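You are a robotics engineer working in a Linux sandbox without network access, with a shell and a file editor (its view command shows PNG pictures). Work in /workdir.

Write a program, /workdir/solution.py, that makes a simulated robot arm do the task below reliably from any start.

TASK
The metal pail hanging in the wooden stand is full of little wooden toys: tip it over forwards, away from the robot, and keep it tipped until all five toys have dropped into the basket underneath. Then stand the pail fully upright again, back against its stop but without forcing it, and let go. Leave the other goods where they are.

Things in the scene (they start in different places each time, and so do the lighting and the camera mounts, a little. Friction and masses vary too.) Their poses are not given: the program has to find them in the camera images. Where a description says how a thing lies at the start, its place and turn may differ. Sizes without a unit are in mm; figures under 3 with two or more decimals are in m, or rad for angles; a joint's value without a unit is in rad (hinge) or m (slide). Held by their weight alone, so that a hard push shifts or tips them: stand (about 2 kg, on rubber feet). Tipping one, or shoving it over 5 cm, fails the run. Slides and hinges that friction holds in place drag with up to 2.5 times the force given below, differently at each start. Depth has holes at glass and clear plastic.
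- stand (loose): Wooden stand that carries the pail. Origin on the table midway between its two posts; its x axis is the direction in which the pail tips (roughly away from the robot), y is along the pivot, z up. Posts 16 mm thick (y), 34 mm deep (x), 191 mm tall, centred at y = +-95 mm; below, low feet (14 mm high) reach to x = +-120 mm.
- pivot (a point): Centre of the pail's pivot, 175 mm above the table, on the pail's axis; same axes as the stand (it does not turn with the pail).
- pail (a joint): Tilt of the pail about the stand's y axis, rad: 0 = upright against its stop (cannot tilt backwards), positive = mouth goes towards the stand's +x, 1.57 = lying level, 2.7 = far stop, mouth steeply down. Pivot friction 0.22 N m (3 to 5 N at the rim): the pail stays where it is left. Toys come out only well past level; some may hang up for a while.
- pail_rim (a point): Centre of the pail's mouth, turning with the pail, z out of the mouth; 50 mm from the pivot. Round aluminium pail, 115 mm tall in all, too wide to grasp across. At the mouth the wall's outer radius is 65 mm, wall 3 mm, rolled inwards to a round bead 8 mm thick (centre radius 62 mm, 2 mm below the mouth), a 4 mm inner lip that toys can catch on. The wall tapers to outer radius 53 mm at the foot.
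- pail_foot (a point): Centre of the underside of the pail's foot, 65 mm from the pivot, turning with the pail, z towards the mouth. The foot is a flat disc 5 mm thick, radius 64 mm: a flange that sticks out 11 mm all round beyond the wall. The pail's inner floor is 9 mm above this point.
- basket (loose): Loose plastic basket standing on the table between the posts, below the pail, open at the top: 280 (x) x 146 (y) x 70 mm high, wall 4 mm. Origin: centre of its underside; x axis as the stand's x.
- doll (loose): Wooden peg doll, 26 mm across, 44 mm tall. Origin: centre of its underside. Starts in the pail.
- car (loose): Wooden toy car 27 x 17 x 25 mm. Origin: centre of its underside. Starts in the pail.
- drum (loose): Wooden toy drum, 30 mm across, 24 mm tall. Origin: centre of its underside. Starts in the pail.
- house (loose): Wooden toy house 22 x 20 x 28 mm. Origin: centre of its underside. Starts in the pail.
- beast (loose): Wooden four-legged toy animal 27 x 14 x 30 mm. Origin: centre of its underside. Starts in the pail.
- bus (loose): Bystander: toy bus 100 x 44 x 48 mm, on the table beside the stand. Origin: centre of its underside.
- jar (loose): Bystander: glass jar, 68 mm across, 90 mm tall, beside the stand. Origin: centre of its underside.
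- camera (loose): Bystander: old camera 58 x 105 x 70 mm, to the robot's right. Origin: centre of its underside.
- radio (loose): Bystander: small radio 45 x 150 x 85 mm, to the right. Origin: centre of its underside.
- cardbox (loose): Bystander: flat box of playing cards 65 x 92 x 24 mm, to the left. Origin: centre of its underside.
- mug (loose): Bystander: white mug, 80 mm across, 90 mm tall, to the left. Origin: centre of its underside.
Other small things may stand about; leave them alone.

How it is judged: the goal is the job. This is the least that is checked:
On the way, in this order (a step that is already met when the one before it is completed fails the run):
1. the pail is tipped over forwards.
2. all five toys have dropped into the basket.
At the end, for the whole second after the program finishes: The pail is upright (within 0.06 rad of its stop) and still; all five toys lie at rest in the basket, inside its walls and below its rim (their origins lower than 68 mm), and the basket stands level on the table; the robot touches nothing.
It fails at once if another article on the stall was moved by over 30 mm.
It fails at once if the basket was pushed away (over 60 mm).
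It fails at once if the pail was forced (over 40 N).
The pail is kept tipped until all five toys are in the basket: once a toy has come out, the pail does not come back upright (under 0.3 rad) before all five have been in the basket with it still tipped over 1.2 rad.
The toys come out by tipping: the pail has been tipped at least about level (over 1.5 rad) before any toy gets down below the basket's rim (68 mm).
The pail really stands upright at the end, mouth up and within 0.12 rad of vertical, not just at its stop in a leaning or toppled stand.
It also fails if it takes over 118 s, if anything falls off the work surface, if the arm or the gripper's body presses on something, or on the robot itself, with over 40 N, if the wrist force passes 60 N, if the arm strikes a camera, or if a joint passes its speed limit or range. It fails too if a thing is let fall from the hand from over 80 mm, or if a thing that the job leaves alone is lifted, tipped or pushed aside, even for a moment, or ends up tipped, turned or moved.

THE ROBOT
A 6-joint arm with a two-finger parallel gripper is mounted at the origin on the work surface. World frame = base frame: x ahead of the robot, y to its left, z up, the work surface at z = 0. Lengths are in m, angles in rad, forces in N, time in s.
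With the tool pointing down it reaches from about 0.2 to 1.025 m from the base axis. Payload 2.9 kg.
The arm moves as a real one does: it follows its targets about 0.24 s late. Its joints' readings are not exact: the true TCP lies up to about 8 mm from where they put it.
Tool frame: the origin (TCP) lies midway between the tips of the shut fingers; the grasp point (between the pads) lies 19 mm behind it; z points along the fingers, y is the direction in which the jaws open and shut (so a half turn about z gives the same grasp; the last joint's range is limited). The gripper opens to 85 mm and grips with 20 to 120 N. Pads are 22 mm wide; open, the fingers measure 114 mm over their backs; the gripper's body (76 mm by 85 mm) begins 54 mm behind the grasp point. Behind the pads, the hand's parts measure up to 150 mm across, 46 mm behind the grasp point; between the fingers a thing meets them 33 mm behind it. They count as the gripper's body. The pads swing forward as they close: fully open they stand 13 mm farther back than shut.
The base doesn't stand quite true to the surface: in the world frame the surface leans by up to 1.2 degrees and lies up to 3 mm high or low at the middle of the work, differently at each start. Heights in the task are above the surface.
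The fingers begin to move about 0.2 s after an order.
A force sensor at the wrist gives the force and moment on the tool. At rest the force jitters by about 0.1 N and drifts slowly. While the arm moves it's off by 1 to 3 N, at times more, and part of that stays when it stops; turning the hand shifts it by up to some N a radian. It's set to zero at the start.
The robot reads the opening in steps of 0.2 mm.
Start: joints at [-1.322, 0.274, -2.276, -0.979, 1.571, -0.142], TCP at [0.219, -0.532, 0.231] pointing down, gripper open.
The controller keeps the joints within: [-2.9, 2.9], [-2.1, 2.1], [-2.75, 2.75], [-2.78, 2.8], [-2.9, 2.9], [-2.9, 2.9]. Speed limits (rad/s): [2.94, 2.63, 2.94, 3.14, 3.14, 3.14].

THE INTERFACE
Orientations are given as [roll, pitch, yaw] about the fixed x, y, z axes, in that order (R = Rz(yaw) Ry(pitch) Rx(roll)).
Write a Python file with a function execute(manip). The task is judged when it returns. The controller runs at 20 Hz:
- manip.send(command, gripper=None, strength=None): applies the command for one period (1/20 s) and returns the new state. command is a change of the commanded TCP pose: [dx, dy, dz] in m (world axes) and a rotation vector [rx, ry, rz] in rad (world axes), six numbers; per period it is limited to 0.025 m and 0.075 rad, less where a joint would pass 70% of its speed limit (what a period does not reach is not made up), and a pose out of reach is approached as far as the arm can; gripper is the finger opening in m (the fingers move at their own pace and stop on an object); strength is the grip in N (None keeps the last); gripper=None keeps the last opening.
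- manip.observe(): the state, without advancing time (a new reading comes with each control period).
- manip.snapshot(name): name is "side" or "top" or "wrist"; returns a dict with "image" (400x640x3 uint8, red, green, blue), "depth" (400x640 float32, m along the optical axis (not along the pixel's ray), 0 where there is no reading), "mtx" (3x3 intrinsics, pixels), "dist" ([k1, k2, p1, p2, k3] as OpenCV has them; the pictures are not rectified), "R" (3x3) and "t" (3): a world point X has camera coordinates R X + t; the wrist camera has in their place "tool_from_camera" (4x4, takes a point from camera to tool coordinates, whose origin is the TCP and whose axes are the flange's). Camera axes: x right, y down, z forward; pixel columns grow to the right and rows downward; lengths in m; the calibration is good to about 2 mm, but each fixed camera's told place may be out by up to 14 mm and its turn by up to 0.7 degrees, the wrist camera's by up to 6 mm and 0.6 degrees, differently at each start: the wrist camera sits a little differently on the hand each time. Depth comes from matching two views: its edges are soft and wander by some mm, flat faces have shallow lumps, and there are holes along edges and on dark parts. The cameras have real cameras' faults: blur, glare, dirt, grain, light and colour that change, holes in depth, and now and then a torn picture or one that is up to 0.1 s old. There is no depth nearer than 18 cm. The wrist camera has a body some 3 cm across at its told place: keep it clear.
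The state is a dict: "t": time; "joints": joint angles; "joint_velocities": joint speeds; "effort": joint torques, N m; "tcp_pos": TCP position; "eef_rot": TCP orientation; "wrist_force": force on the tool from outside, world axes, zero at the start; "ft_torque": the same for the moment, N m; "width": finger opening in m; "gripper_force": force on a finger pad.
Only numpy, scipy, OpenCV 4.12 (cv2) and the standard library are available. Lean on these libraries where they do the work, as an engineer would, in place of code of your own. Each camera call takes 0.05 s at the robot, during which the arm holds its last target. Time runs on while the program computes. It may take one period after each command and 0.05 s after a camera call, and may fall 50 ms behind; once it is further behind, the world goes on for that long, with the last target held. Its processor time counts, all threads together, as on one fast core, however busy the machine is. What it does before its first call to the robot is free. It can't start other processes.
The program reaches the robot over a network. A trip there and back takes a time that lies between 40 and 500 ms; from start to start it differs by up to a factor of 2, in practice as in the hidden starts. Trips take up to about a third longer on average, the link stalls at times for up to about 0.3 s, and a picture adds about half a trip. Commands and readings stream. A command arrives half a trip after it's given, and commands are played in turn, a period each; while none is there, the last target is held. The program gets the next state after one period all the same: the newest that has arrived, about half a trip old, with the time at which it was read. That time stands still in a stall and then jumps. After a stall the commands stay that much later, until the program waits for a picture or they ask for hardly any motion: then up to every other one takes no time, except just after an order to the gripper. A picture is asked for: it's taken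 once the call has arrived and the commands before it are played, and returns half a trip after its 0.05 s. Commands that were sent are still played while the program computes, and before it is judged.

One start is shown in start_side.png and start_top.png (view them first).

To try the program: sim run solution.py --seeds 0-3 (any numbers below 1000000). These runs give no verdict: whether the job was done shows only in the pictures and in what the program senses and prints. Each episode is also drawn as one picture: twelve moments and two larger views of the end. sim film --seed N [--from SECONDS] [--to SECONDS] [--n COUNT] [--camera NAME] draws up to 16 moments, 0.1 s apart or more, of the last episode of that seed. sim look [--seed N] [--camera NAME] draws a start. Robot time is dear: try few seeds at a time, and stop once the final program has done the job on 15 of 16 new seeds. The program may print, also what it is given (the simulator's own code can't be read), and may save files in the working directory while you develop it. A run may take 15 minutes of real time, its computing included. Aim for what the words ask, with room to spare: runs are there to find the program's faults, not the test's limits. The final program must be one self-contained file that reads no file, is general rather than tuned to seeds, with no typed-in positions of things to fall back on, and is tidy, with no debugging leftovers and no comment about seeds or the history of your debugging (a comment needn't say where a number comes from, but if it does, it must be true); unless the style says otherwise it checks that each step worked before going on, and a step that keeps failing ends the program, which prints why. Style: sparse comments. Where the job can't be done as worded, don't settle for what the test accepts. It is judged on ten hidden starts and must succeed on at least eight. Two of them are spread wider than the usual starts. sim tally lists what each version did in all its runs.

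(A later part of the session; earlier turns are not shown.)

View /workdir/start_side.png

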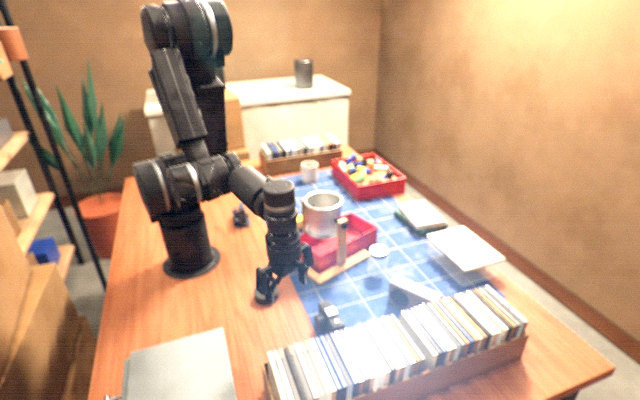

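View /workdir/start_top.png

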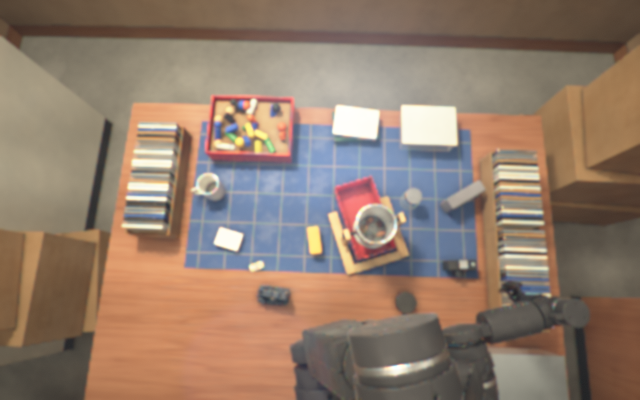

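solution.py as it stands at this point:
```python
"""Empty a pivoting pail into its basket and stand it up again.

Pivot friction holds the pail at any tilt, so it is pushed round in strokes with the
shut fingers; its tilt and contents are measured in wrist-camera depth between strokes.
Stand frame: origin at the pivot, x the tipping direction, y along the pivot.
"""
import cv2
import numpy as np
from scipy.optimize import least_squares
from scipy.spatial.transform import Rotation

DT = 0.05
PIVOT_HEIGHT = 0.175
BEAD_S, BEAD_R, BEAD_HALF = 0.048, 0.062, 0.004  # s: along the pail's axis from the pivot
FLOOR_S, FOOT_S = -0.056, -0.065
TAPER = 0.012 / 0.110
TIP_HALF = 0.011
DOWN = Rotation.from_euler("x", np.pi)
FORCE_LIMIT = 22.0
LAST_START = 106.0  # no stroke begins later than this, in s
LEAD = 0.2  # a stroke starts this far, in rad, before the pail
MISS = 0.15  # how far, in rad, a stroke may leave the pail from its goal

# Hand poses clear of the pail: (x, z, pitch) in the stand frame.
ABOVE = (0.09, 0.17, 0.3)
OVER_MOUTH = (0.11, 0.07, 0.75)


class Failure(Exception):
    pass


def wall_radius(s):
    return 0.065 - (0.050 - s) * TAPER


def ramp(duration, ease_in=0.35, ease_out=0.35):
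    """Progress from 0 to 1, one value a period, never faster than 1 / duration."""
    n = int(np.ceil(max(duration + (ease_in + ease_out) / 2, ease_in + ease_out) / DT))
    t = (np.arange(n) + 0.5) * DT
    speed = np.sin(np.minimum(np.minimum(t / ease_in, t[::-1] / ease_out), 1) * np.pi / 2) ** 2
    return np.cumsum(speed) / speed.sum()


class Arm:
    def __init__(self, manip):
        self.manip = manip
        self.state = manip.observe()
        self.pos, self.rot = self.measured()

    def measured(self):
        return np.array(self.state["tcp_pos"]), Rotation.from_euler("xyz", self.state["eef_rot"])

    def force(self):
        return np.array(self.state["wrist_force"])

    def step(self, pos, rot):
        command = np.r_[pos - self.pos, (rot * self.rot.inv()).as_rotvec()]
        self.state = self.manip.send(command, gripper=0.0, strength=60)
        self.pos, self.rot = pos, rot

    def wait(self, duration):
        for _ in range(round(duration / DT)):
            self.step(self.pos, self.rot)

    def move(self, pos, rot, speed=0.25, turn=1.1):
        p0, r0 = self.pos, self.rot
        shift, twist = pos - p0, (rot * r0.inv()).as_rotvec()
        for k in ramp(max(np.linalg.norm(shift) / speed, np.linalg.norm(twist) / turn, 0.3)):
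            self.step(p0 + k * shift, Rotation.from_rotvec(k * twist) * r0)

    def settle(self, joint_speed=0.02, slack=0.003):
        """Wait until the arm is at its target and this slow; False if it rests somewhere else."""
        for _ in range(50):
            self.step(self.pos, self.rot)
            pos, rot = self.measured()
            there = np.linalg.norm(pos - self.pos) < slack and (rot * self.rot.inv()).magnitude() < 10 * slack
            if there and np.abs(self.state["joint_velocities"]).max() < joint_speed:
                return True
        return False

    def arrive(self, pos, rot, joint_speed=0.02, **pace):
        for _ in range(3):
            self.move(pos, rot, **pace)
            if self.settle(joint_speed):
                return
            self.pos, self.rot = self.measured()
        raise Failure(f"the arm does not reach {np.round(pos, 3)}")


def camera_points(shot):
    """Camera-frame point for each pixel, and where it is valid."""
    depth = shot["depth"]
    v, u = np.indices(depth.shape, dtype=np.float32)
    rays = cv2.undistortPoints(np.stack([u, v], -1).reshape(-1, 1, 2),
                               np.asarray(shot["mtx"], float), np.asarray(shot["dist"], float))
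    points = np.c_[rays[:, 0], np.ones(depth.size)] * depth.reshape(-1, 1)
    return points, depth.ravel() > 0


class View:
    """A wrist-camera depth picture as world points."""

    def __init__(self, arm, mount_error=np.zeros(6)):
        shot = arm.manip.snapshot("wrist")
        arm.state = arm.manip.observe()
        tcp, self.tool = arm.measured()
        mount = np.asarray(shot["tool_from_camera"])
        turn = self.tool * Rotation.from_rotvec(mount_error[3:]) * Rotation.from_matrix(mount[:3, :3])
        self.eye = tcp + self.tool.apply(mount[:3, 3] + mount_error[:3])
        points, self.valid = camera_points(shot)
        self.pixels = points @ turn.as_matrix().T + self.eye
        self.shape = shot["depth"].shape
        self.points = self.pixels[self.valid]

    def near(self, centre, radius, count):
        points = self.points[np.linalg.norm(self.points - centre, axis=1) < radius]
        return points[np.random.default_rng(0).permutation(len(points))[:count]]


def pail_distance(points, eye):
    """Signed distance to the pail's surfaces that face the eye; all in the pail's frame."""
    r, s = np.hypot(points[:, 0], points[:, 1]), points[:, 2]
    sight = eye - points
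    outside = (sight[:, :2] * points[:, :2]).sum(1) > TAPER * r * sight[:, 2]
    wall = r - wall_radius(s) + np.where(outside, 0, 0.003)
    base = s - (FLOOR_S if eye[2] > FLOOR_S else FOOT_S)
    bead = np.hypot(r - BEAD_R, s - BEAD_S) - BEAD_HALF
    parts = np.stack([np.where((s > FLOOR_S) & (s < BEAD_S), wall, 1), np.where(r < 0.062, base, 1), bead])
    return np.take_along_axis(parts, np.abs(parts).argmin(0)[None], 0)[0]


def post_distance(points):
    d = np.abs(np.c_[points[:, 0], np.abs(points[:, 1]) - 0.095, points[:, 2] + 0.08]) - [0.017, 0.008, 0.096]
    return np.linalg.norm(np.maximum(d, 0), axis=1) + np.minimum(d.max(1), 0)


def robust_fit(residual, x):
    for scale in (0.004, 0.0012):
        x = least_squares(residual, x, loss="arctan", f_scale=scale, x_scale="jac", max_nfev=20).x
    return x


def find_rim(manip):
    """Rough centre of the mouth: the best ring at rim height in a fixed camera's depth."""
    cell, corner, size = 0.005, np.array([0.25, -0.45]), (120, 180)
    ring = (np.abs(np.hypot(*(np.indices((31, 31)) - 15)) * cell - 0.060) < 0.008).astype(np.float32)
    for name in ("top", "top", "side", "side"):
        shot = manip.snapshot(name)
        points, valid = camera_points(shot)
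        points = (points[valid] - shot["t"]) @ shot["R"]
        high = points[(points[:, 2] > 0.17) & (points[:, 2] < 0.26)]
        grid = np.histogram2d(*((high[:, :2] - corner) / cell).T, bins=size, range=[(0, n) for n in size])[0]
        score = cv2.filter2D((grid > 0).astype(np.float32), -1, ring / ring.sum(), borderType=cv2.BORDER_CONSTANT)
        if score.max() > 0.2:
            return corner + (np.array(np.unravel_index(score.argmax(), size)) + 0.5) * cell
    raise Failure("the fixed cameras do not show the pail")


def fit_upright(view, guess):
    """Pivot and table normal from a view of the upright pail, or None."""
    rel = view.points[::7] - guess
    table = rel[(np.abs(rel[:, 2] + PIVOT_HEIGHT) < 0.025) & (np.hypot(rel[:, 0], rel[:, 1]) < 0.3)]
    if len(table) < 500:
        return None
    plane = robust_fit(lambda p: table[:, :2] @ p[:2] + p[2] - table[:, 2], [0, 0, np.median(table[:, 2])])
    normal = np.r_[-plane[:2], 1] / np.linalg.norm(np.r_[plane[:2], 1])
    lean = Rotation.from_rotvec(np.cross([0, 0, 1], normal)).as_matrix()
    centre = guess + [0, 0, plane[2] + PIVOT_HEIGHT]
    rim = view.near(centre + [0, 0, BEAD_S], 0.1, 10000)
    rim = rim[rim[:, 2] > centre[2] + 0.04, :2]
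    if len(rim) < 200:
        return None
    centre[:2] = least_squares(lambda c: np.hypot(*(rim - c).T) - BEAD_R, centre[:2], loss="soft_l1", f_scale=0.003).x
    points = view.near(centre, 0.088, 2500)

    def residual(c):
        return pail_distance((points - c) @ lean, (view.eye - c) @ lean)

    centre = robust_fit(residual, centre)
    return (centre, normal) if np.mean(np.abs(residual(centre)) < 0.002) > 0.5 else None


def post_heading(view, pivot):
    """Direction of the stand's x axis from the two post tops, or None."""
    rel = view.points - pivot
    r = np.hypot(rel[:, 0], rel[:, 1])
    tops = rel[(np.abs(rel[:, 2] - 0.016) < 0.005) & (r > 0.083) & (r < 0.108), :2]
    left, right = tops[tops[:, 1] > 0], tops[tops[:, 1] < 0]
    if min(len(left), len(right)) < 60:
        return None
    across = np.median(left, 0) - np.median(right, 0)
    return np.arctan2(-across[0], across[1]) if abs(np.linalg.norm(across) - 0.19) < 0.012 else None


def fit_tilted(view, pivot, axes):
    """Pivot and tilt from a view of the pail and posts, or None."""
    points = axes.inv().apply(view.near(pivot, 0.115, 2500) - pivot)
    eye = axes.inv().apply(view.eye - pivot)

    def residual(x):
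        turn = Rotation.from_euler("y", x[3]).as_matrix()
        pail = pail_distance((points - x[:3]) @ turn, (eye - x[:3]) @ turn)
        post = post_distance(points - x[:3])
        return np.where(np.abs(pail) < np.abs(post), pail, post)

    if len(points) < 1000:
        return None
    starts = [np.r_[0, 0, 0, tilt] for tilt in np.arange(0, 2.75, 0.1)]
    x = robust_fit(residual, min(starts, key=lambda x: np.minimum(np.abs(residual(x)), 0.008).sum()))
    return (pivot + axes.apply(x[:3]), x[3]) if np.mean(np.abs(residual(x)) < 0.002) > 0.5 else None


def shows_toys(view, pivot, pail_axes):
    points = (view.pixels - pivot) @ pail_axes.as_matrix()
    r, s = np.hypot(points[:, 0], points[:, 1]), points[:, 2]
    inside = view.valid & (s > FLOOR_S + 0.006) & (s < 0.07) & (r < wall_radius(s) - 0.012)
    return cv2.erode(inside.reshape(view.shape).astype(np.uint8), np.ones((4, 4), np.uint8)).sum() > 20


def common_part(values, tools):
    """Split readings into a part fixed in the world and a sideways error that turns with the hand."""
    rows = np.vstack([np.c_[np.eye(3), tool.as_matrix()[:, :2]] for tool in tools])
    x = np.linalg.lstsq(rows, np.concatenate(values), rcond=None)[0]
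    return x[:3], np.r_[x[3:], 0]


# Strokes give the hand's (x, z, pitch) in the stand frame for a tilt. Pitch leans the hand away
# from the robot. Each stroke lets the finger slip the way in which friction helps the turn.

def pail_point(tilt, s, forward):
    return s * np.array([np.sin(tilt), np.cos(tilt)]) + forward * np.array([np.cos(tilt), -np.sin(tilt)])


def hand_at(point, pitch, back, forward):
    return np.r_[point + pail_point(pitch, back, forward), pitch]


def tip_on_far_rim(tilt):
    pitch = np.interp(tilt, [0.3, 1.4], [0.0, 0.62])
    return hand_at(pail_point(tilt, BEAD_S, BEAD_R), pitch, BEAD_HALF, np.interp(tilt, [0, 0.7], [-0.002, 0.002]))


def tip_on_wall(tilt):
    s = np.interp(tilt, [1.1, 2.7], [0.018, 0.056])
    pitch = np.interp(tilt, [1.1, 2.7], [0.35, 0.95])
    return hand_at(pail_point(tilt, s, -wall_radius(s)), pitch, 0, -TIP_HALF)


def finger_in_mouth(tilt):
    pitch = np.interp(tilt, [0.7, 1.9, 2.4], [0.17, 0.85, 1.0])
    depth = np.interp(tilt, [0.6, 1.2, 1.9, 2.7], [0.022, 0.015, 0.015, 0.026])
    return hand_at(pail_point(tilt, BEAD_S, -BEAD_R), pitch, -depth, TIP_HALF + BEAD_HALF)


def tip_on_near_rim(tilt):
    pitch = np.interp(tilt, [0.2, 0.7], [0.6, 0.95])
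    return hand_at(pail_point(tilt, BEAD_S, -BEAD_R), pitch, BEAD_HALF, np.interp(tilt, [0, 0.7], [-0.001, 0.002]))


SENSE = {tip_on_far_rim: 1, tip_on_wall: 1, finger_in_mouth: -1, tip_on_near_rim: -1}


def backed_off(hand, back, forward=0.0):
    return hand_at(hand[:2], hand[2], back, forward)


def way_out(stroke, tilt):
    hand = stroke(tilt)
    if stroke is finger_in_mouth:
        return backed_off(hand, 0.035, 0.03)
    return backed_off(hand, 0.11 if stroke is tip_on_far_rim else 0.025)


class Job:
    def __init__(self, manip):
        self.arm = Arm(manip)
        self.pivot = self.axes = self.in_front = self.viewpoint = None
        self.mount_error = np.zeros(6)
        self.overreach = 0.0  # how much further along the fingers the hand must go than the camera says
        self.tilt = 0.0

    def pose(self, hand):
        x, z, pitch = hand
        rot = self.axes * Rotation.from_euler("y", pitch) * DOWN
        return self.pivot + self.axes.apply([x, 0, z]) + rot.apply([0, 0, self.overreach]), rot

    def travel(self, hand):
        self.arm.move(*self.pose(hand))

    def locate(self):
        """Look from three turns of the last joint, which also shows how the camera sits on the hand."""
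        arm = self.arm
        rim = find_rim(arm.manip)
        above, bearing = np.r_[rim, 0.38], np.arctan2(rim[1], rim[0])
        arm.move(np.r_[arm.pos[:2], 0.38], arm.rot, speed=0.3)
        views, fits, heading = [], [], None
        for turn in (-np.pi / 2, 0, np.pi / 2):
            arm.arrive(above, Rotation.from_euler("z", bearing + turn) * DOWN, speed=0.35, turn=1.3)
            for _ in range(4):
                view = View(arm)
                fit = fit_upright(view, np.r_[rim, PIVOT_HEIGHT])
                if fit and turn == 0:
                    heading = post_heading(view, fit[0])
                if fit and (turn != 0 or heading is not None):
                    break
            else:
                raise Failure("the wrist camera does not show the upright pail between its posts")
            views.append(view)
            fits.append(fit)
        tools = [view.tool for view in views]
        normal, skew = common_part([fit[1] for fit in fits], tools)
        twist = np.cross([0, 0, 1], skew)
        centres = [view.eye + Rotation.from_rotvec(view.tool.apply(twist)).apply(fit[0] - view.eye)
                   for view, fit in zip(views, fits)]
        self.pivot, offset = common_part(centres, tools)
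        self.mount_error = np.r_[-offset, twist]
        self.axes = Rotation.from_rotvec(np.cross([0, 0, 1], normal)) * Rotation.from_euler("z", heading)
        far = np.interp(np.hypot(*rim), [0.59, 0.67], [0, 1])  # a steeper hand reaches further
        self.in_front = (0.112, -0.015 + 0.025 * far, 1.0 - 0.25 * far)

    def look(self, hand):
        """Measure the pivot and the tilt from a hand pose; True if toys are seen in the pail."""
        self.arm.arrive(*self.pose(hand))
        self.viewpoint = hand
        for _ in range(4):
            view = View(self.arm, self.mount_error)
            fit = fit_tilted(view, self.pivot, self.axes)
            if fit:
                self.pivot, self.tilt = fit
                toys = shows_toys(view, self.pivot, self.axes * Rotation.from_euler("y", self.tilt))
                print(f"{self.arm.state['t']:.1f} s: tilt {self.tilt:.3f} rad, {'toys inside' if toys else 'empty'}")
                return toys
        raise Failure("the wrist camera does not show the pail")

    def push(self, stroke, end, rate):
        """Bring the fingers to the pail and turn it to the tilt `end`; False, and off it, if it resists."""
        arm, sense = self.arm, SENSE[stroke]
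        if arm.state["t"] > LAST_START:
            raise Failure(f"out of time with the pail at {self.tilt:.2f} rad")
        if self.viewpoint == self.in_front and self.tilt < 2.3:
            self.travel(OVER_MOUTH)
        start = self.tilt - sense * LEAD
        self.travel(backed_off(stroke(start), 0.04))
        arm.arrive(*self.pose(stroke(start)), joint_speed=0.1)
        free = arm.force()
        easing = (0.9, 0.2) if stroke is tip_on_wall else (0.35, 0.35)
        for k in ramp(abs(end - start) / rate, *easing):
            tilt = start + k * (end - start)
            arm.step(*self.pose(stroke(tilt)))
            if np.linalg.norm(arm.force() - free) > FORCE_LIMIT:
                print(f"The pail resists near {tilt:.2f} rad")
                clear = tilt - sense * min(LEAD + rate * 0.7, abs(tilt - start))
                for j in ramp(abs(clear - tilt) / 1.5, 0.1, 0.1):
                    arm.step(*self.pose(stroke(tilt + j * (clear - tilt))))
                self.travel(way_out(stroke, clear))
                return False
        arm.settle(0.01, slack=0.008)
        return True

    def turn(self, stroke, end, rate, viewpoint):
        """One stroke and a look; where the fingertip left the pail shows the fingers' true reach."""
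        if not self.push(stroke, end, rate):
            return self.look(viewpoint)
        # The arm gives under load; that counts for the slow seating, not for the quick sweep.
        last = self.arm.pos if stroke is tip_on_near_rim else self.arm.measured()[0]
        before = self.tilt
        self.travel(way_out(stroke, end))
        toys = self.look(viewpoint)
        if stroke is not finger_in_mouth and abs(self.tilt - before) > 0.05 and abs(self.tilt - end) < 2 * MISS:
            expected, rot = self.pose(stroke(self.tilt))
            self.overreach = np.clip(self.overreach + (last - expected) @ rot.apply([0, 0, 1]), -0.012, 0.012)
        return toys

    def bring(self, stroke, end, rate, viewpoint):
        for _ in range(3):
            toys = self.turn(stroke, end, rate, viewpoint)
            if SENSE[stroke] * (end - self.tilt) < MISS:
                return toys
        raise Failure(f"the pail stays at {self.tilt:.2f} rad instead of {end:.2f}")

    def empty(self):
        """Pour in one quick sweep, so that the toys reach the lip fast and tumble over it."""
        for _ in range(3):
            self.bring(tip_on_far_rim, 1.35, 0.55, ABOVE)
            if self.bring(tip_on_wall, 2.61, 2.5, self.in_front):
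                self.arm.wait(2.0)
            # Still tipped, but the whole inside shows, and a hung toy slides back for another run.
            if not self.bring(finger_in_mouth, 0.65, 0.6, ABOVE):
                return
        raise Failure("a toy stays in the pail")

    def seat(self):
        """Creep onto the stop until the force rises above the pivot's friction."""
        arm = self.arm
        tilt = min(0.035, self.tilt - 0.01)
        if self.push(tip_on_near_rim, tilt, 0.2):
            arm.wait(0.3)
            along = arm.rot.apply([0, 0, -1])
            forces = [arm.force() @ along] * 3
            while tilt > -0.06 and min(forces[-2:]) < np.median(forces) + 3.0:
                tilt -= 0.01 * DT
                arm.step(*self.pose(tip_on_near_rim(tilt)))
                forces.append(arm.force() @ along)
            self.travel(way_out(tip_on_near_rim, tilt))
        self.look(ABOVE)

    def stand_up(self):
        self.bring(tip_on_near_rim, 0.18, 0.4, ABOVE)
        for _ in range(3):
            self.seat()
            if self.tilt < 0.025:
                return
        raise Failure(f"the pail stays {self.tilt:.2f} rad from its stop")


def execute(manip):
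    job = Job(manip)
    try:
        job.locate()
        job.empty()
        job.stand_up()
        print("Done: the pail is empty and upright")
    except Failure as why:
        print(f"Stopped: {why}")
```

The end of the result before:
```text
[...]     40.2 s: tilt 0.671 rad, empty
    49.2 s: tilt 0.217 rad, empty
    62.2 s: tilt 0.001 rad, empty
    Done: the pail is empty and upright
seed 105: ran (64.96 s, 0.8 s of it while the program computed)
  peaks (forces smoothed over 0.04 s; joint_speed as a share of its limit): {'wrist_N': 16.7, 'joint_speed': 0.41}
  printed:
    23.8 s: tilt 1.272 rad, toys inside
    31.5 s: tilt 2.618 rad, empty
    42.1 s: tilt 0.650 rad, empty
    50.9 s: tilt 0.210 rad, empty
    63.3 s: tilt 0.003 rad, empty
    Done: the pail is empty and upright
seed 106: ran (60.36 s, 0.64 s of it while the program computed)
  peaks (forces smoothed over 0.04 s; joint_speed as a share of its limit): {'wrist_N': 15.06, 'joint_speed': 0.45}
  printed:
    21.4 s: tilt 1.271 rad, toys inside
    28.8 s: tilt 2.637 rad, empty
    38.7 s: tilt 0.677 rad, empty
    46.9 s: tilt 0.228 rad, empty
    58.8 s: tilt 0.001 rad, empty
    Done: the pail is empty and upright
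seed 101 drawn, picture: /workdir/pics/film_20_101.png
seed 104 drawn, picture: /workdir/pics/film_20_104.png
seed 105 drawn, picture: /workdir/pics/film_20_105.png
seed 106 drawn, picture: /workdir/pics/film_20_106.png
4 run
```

```bash
cd /workdir; sim film --seed 104 --from 26 --to 29.6 --n 12 --camera wrist; sim film --seed 104 --from 26 --to 27.5 --n 12 --camera side
```

View /workdir/pics/film_20_104.png

```text
picture: /workdir/pics/part_0_104.png
picture: /workdir/pics/part_1_104.png
```

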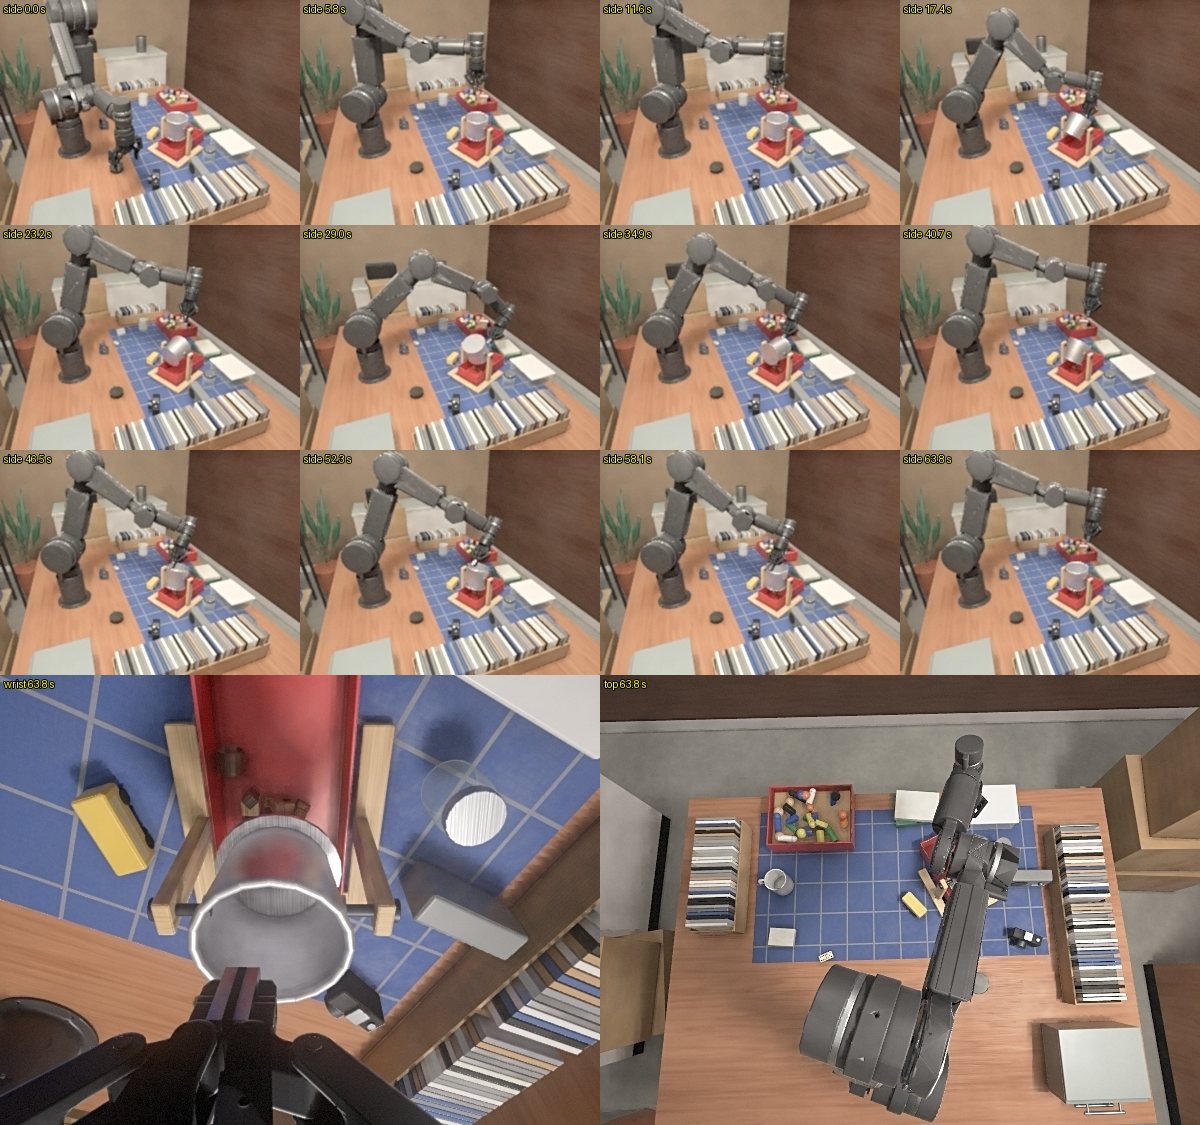

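```bash
cd /workdir; sim run solution.py --seeds 107-112 | tee run3.txt | grep -v drawn
```

```text
seed 107: ran (63.47 s, 0.64 s of it while the program computed)
  peaks (forces smoothed over 0.04 s; joint_speed as a share of its limit): {'wrist_N': 12.88, 'joint_speed': 0.41}
  printed:
    22.3 s: tilt 1.306 rad, toys inside
    30.1 s: tilt 2.632 rad, empty
    40.3 s: tilt 0.634 rad, empty
    48.8 s: tilt 0.226 rad, empty
    61.9 s: tilt -0.001 rad, empty
    Done: the pail is empty and upright
seed 108: ran (63.43 s, 0.74 s of it while the program computed)
  peaks (forces smoothed over 0.04 s; joint_speed as a share of its limit): {'wrist_N': 13.25, 'joint_speed': 0.43}
  printed:
    22.4 s: tilt 1.345 rad, toys inside
    29.9 s: tilt 2.597 rad, empty
    39.9 s: tilt 0.604 rad, empty
    48.1 s: tilt 0.198 rad, empty
    61.8 s: tilt 0.001 rad, empty
    Done: the pail is empty and upright
seed 109: ran (64.64 s, 0.7 s of it while the program computed)
  peaks (forces smoothed over 0.04 s; joint_speed as a share of its limit): {'wrist_N': 12.74, 'joint_speed': 0.45}
  printed:
    22.6 s: tilt 1.275 rad, toys inside
    30.3 s: tilt 2.638 rad, empty
    40.6 s: tilt 0.652 rad, empty
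    49.3 s: tilt 0.220 rad, empty
    63.1 s: tilt 0.003 rad, empty
    Done: the pail is empty and upright
seed 110: ran (63.22 s, 0.62 s of it while the program computed)
  peaks (forces smoothed over 0.04 s; joint_speed as a share of its limit): {'wrist_N': 12.91, 'joint_speed': 0.47}
  printed:
    22.9 s: tilt 1.249 rad, toys inside
    30.7 s: tilt 2.631 rad, empty
    41.1 s: tilt 0.677 rad, empty
    49.8 s: tilt 0.227 rad, empty
    61.6 s: tilt 0.001 rad, empty
    Done: the pail is empty and upright
seed 111: ran (61.49 s, 0.53 s of it while the program computed)
  peaks (forces smoothed over 0.04 s; joint_speed as a share of its limit): {'wrist_N': 14.41, 'joint_speed': 0.4}
  printed:
    21.0 s: tilt 1.293 rad, toys inside
    28.4 s: tilt 2.633 rad, empty
    38.4 s: tilt 0.660 rad, empty
    46.8 s: tilt 0.208 rad, empty
    59.9 s: tilt -0.001 rad, empty
    Done: the pail is empty and upright
seed 112: ran (65.73 s, 0.67 s of it while the program computed)
  peaks (forces smoothed over 0.04 s; joint_speed as a share of its limit): {'wrist_N': 15.69, 'joint_speed': 0.4}
  printed:
    24.4 s: tilt 1.262 rad, toys inside
    32.3 s: tilt 2.636 rad, empty
    42.7 s: tilt 0.658 rad, empty
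    51.5 s: tilt 0.226 rad, empty
    64.1 s: tilt 0.001 rad, empty
    Done: the pail is empty and upright
6 run
```

```bash
cd /workdir; sim run solution.py --seeds 113-119 | tee run4.txt | grep -v drawn; sim film --seed 104 --from 28.2 --to 29.8 --n 2 --camera wrist; python3 -c "
import cv2,glob,os
f=max(glob.glob('pics/part*'),key=os.path.getmtime);print(f,cv2.imread(f).shape)"
```

```text
seed 113: ran (60.02 s, 0.6 s of it while the program computed)
  peaks (forces smoothed over 0.04 s; joint_speed as a share of its limit): {'wrist_N': 11.63, 'joint_speed': 0.4}
  printed:
    20.6 s: tilt 1.300 rad, toys inside
    27.7 s: tilt 2.627 rad, empty
    37.4 s: tilt 0.644 rad, empty
    45.3 s: tilt 0.209 rad, empty
    58.5 s: tilt 0.000 rad, empty
    Done: the pail is empty and upright
seed 114: ran (63.9 s, 0.62 s of it while the program computed)
  peaks (forces smoothed over 0.04 s; joint_speed as a share of its limit): {'wrist_N': 15.64, 'joint_speed': 0.41}
  printed:
    21.9 s: tilt 1.350 rad, toys inside
    29.4 s: tilt 2.627 rad, empty
    39.6 s: tilt 0.622 rad, empty
    48.1 s: tilt 0.208 rad, empty
    62.2 s: tilt 0.008 rad, empty
    Done: the pail is empty and upright
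seed 115: ran (65.21 s, 0.67 s of it while the program computed)
  peaks (forces smoothed over 0.04 s; joint_speed as a share of its limit): {'wrist_N': 17.46, 'joint_speed': 0.4}
  printed:
    22.8 s: tilt 1.362 rad, toys inside
    30.4 s: tilt 2.615 rad, empty
    41.0 s: tilt 0.606 rad, empty
    49.6 s: tilt 0.214 rad, empty
    63.6 s: tilt 0.011 rad, empty
    Done: the pail is empty and upright
seed 116: ran (62.33 s, 0.59 s of it while the program computed)
  peaks (forces smoothed over 0.04 s; joint_speed as a share of its limit): {'wrist_N': 11.36, 'joint_speed': 0.43}
  printed:
    22.5 s: tilt 1.291 rad, toys inside
    30.2 s: tilt 2.611 rad, empty
    40.5 s: tilt 0.637 rad, empty
    48.9 s: tilt 0.224 rad, empty
    60.7 s: tilt 0.009 rad, empty
    Done: the pail is empty and upright
seed 117: ran (62.7 s, 0.7 s of it while the program computed)
  peaks (forces smoothed over 0.04 s; joint_speed as a share of its limit): {'wrist_N': 15.1, 'joint_speed': 0.46}
  printed:
    22.2 s: tilt 1.355 rad, toys inside
    29.8 s: tilt 2.599 rad, empty
    40.2 s: tilt 0.591 rad, empty
    48.6 s: tilt 0.211 rad, empty
    61.1 s: tilt 0.009 rad, empty
    Done: the pail is empty and upright
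seed 118: ran (59.03 s, 0.61 s of it while the program computed)
  peaks (forces smoothed over 0.04 s; joint_speed as a share of its limit): {'wrist_N': 15.79, 'joint_speed': 0.45}
  printed:
    20.6 s: tilt 1.321 rad, toys inside
    27.7 s: tilt 2.609 rad, empty
    37.3 s: tilt 0.617 rad, empty
    45.0 s: tilt 0.212 rad, empty
    57.5 s: tilt -0.000 rad, empty
    Done: the pail is empty and upright
seed 119: ran (65.83 s, 0.74 s of it while the program computed)
  peaks (forces smoothed over 0.04 s; joint_speed as a share of its limit): {'wrist_N': 16.36, 'joint_speed': 0.4}
  printed:
    24.0 s: tilt 1.246 rad, toys inside
    31.9 s: tilt 2.647 rad, empty
    42.4 s: tilt 0.671 rad, empty
    51.2 s: tilt 0.231 rad, empty
    64.2 s: tilt 0.002 rad, empty
    Done: the pail is empty and upright
7 run
picture: /workdir/pics/part_2_104.png
pics/part_2_104.png (450, 1200, 3)
```

```bash
cd /workdir; python3 - <<'E'
import re,subprocess,cv2,numpy as np
txt=''.join(open(f'run{i}.txt').read() for i in (2,3,4))
T={}
for m in re.finditer(r'seed (\d+): ran.*?toys inside\s+([\d.]+) s: tilt 2.*?([\d.]+) s: tilt 0',txt,re.S):
    s=int(m[1])
    if s==101: continue
    o=subprocess.run(f'sim film --seed {s} --from {float(m[2])-.3} --to {float(m[3])-.3} --n 2 --camera wrist',shell=True,capture_output=True,text=True).stdout
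    im=cv2.imread(o.split()[-1]); im=np.hstack([im[:300,120:480],im[:300,720:1080]])
    cv2.putText(im,str(s),(5,290),0,.7,(0,255,255),2); T[s]=im
I=list(T.values());print(len(I))
for n,k in(('a',0),('b',8)): cv2.imwrite(n+'.png',np.vstack([np.hstack(I[k+i:k+i+2]) for i in range(0,8,2)]))
E
```

View /workdir/a.png

View /workdir/b.png

```text
16
```

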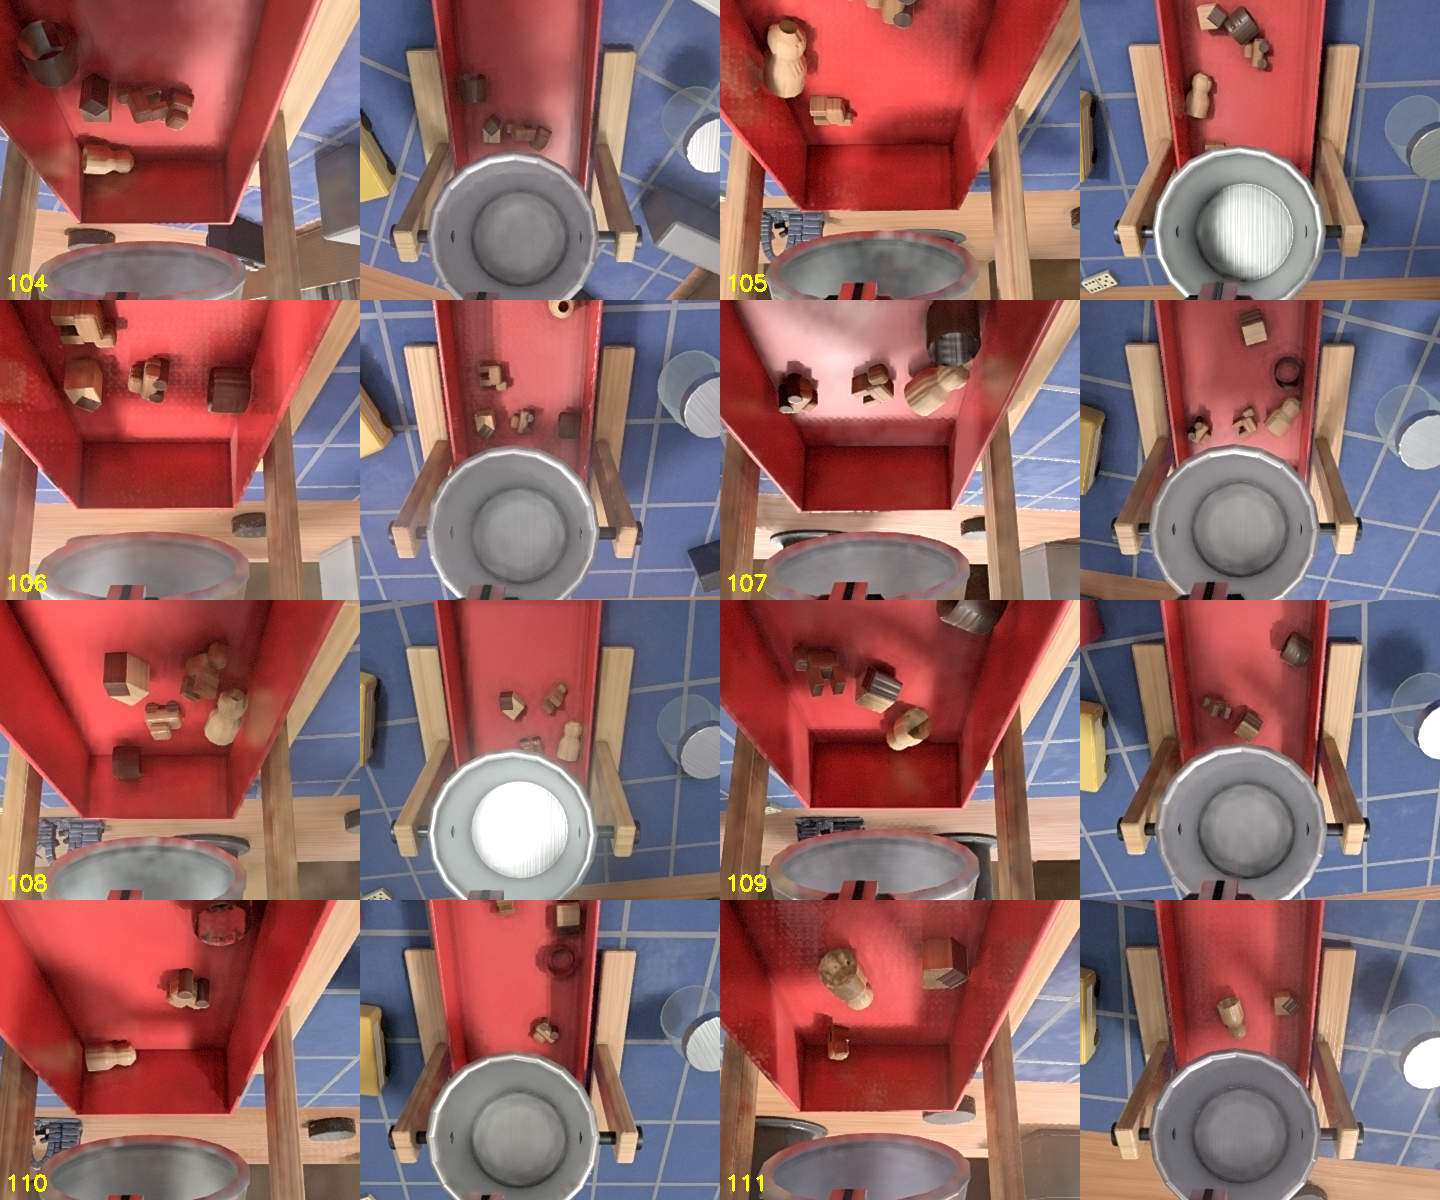

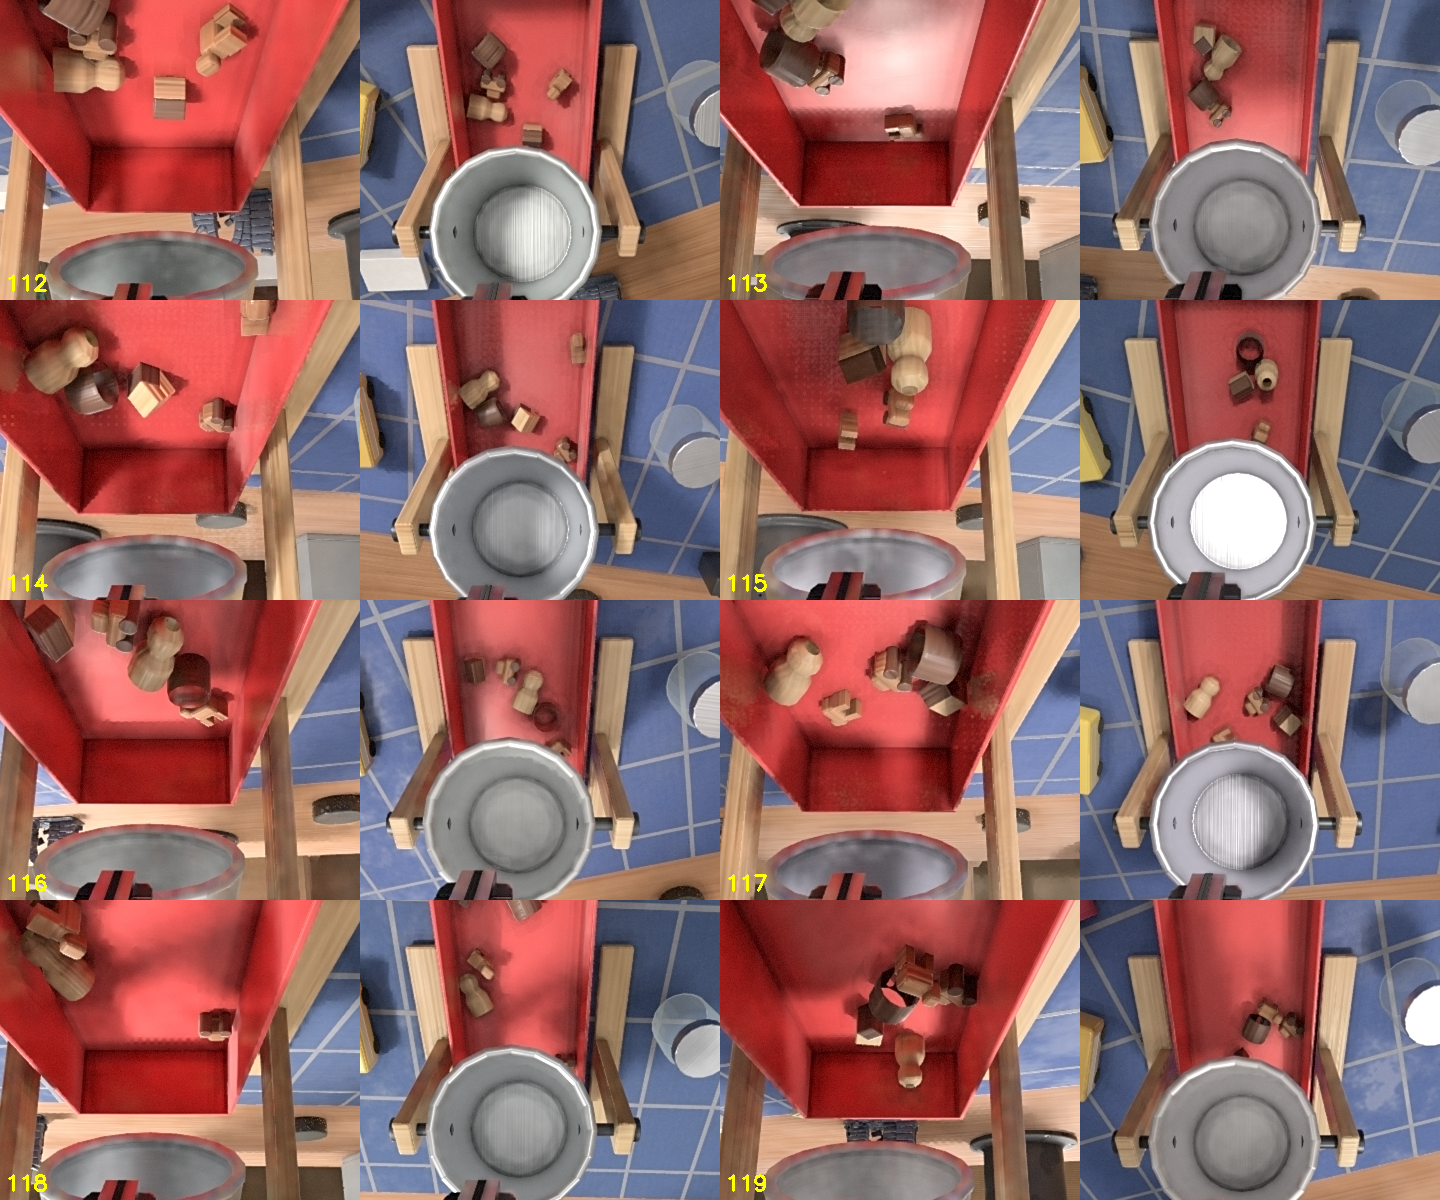

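```bash
cd /workdir; python3 - <<'E'
import subprocess,cv2,numpy as np
rows=[]
for s,t in((109,30),(111,28),(118,27.4)):
    r=[]
    for cam,tt in(('top',t),('top',t+7.3),('side',t+10),('side',t+33)):
        o=subprocess.run(f'sim film --seed {s} --from {tt-.2} --to {tt} --n 2 --camera {cam}',shell=True,capture_output=True,text=True).stdout
        im=cv2.imread(o.split()[-1])[:,:600]
        c=im[130:290,240:420] if cam=='top' else im[180:340,270:450]
        r.append(cv2.resize(c,None,fx=2.2,fy=2.2,interpolation=cv2.INTER_CUBIC))
    rows.append(np.hstack(r))
cv2.imwrite('a.png',np.vstack(rows))
E
```

View /workdir/a.png

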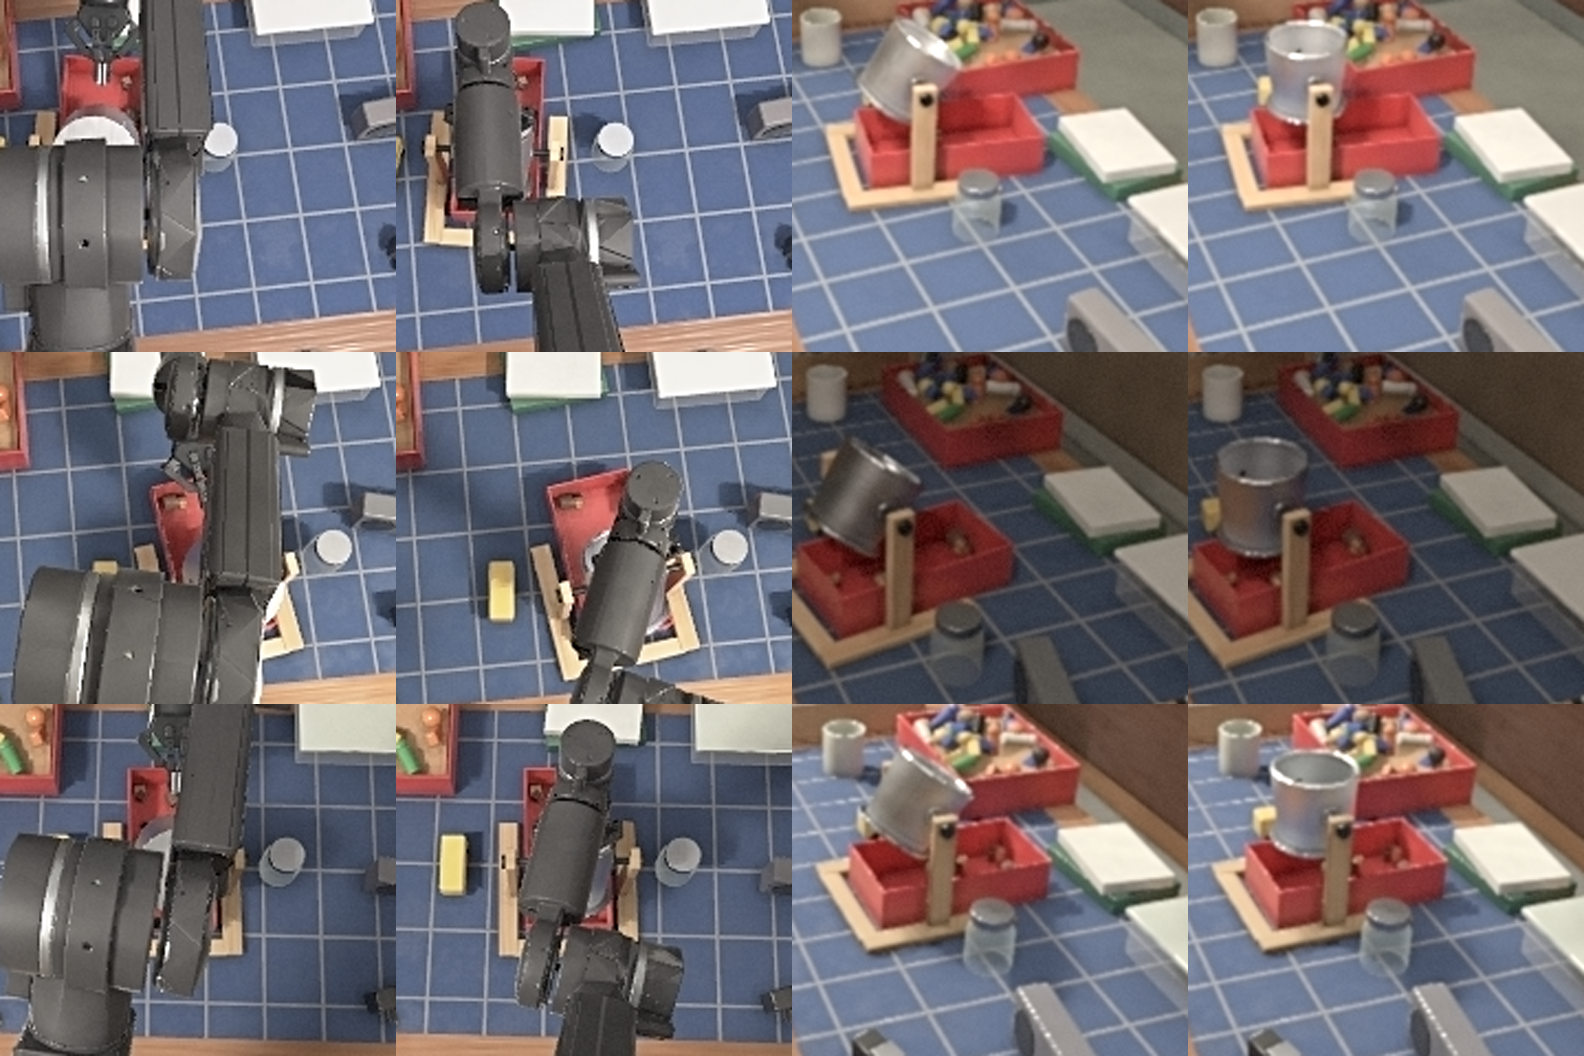

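```bash
cd /workdir; python3 - <<'E'
s=open('solution.py').read()
s=s.replace("tip_on_wall, 2.61, 2.5","tip_on_wall, 2.0 if self.arm.state['t']<38 else 2.61, 2.5").replace("> FORCE_LIMIT:","> (3 if arm.state['t']<19 else FORCE_LIMIT):")
open('provoke.py','w').write(s)
E
sim run provoke.py --seeds 200; sim tally; sed -n 135,290p solution.py; grep -n -i -e dbg -e seed solution.py
```

```text
seed 200: ran (95.16 s, 1.02 s of it while the program computed)
  peaks (forces smoothed over 0.04 s; joint_speed as a share of its limit): {'wrist_N': 16.04, 'joint_speed': 0.52}
  printed:
    The pail resists near 0.28 rad
    19.1 s: tilt 0.275 rad, toys inside
    28.0 s: tilt 1.360 rad, toys inside
    35.6 s: tilt 1.952 rad, toys inside
    47.1 s: tilt 0.602 rad, toys inside
    55.4 s: tilt 1.331 rad, toys inside
    62.7 s: tilt 2.607 rad, empty
    72.6 s: tilt 0.613 rad, empty
    80.7 s: tilt 0.205 rad, empty
    93.6 s: tilt 0.005 rad, empty
    Done: the pail is empty and upright
seed 200 drawn, picture: /workdir/pics/film_34_200.png
1 run
version 1, ex1.py: 1 runs, on seeds 0; peak wrist force 1 N, highest fall 0 mm, largest shift of a thing to be left alone 0 mm
version 2, dev.py: 1 runs, on seeds 0; peak wrist force 12 N, highest fall 85 mm, largest shift of a thing to be left alone 0 mm
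version 3, dev.py: 4 runs, on seeds 10-13; peak wrist force 18 N, highest fall 120 mm, largest shift of a thing to be left alone 0 mm
version 4, dev.py: 3 runs, on seeds 20-22; peak wrist force 18 N, highest fall 108 mm, largest shift of a thing to be left alone 0 mm
version 5, dev.py: 3 runs, on seeds 22-24; peak wrist force 9 N, highest fall 103 mm, largest shift of a thing to be left alone 0 mm
version 6, solution.py: 4 runs, on seeds 100-103; peak wrist force 24 N, highest fall 116 mm, largest shift of a thing to be left alone 0 mm
version 7, solution.py as it stands: 17 runs, on seeds 101,104-119; peak wrist force 18 N, highest fall 152 mm, largest shift of a thing to be left alone 0 mm
version 8, provoke.py: 1 runs, on seeds 200; peak wrist force 16 N, highest fall 111 mm, largest shift of a thing to be left alone 0 mm
    return np.linalg.norm(np.maximum(d, 0), axis=1) + np.minimum(d.max(1), 0)


def robust_fit(residual, x):
    for scale in (0.004, 0.0012):
        x = least_squares(residual, x, loss="arctan", f_scale=scale, x_scale="jac", max_nfev=20).x
    return x


def find_rim(manip):
    """Rough centre of the mouth: the best ring at rim height in a fixed camera's depth."""
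    cell, corner, size = 0.005, np.array([0.25, -0.45]), (120, 180)
    ring = (np.abs(np.hypot(*(np.indices((31, 31)) - 15)) * cell - 0.060) < 0.008).astype(np.float32)
    for name in ("top", "top", "side", "side"):
        shot = manip.snapshot(name)
        points, valid = camera_points(shot)
        points = (points[valid] - shot["t"]) @ shot["R"]
        high = points[(points[:, 2] > 0.17) & (points[:, 2] < 0.26)]
        grid = np.histogram2d(*((high[:, :2] - corner) / cell).T, bins=size, range=[(0, n) for n in size])[0]
        score = cv2.filter2D((grid > 0).astype(np.float32), -1, ring / ring.sum(), borderType=cv2.BORDER_CONSTANT)
        if score.max() > 0.2:
            return corner + (np.array(np.unravel_index(score.argmax(), size)) + 0.5) * cell
    raise Failure("the fixed cameras do not show the pail")


def fit_upright(view, guess):
    """Pivot and table normal from a view of the upright pail, or None."""
    rel = view.points[::7] - guess
    table = rel[(np.abs(rel[:, 2] + PIVOT_HEIGHT) < 0.025) & (np.hypot(rel[:, 0], rel[:, 1]) < 0.3)]
    if len(table) < 500:
        return None
    plane = robust_fit(lambda p: table[:, :2] @ p[:2] + p[2] - table[:, 2], [0, 0, np.median(table[:, 2])])
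    normal = np.r_[-plane[:2], 1] / np.linalg.norm(np.r_[plane[:2], 1])
    lean = Rotation.from_rotvec(np.cross([0, 0, 1], normal)).as_matrix()
    centre = guess + [0, 0, plane[2] + PIVOT_HEIGHT]
    rim = view.near(centre + [0, 0, BEAD_S], 0.1, 10000)
    rim = rim[rim[:, 2] > centre[2] + 0.04, :2]
    if len(rim) < 200:
        return None
    centre[:2] = least_squares(lambda c: np.hypot(*(rim - c).T) - BEAD_R, centre[:2], loss="soft_l1", f_scale=0.003).x
    points = view.near(centre, 0.088, 2500)

    def residual(c):
        return pail_distance((points - c) @ lean, (view.eye - c) @ lean)

    centre = robust_fit(residual, centre)
    return (centre, normal) if np.mean(np.abs(residual(centre)) < 0.002) > 0.5 else None


def post_heading(view, pivot):
    """Direction of the stand's x axis from the two post tops, or None."""
    rel = view.points - pivot
    r = np.hypot(rel[:, 0], rel[:, 1])
    tops = rel[(np.abs(rel[:, 2] - 0.016) < 0.005) & (r > 0.083) & (r < 0.108), :2]
    left, right = tops[tops[:, 1] > 0], tops[tops[:, 1] < 0]
    if min(len(left), len(right)) < 60:
        return None
    across = np.median(left, 0) - np.median(right, 0)
    return np.arctan2(-across[0], across[1]) if abs(np.linalg.norm(across) - 0.19) < 0.012 else None


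def fit_tilted(view, pivot, axes):
    """Pivot and tilt from a view of the pail and posts, or None."""
    points = axes.inv().apply(view.near(pivot, 0.115, 2500) - pivot)
    eye = axes.inv().apply(view.eye - pivot)

    def residual(x):
        turn = Rotation.from_euler("y", x[3]).as_matrix()
        pail = pail_distance((points - x[:3]) @ turn, (eye - x[:3]) @ turn)
        post = post_distance(points - x[:3])
        return np.where(np.abs(pail) < np.abs(post), pail, post)

    if len(points) < 1000:
        return None
    starts = [np.r_[0, 0, 0, tilt] for tilt in np.arange(0, 2.75, 0.1)]
    x = robust_fit(residual, min(starts, key=lambda x: np.minimum(np.abs(residual(x)), 0.008).sum()))
    return (pivot + axes.apply(x[:3]), x[3]) if np.mean(np.abs(residual(x)) < 0.002) > 0.5 else None


def shows_toys(view, pivot, pail_axes):
    points = (view.pixels - pivot) @ pail_axes.as_matrix()
    r, s = np.hypot(points[:, 0], points[:, 1]), points[:, 2]
    inside = view.valid & (s > FLOOR_S + 0.006) & (s < 0.07) & (r < wall_radius(s) - 0.012)
    return cv2.erode(inside.reshape(view.shape).astype(np.uint8), np.ones((4, 4), np.uint8)).sum() > 20


def common_part(values, tools):
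    """Split readings into a part fixed in the world and a sideways error that turns with the hand."""
    rows = np.vstack([np.c_[np.eye(3), tool.as_matrix()[:, :2]] for tool in tools])
    x = np.linalg.lstsq(rows, np.concatenate(values), rcond=None)[0]
    return x[:3], np.r_[x[3:], 0]


# Strokes give the hand's (x, z, pitch) in the stand frame for a tilt. Pitch leans the hand away
# from the robot. Each stroke lets the finger slip the way in which friction helps the turn.

def pail_point(tilt, s, forward):
    return s * np.array([np.sin(tilt), np.cos(tilt)]) + forward * np.array([np.cos(tilt), -np.sin(tilt)])


def hand_at(point, pitch, back, forward):
    return np.r_[point + pail_point(pitch, back, forward), pitch]


def tip_on_far_rim(tilt):
    pitch = np.interp(tilt, [0.3, 1.4], [0.0, 0.62])
    return hand_at(pail_point(tilt, BEAD_S, BEAD_R), pitch, BEAD_HALF, np.interp(tilt, [0, 0.7], [-0.002, 0.002]))


def tip_on_wall(tilt):
    s = np.interp(tilt, [1.1, 2.7], [0.018, 0.056])
    pitch = np.interp(tilt, [1.1, 2.7], [0.35, 0.95])
    return hand_at(pail_point(tilt, s, -wall_radius(s)), pitch, 0, -TIP_HALF)


def finger_in_mouth(tilt):
    pitch = np.interp(tilt, [0.7, 1.9, 2.4], [0.17, 0.85, 1.0])
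    depth = np.interp(tilt, [0.6, 1.2, 1.9, 2.7], [0.022, 0.015, 0.015, 0.026])
    return hand_at(pail_point(tilt, BEAD_S, -BEAD_R), pitch, -depth, TIP_HALF + BEAD_HALF)


def tip_on_near_rim(tilt):
    pitch = np.interp(tilt, [0.2, 0.7], [0.6, 0.95])
    return hand_at(pail_point(tilt, BEAD_S, -BEAD_R), pitch, BEAD_HALF, np.interp(tilt, [0, 0.7], [-0.001, 0.002]))


SENSE = {tip_on_far_rim: 1, tip_on_wall: 1, finger_in_mouth: -1, tip_on_near_rim: -1}


def backed_off(hand, back, forward=0.0):
    return hand_at(hand[:2], hand[2], back, forward)


def way_out(stroke, tilt):
    hand = stroke(tilt)
    if stroke is finger_in_mouth:
        return backed_off(hand, 0.035, 0.03)
    return backed_off(hand, 0.11 if stroke is tip_on_far_rim else 0.025)


class Job:
    def __init__(self, manip):
        self.arm = Arm(manip)
        self.pivot = self.axes = self.in_front = self.viewpoint = None
        self.mount_error = np.zeros(6)
        self.overreach = 0.0  # how much further along the fingers the hand must go than the camera says
        self.tilt = 0.0

    def pose(self, hand):
        x, z, pitch = hand
        rot = self.axes * Rotation.from_euler("y", pitch) * DOWN
        return self.pivot + self.axes.apply([x, 0, z]) + rot.apply([0, 0, self.overreach]), rot

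    def travel(self, hand):
        self.arm.move(*self.pose(hand))
```

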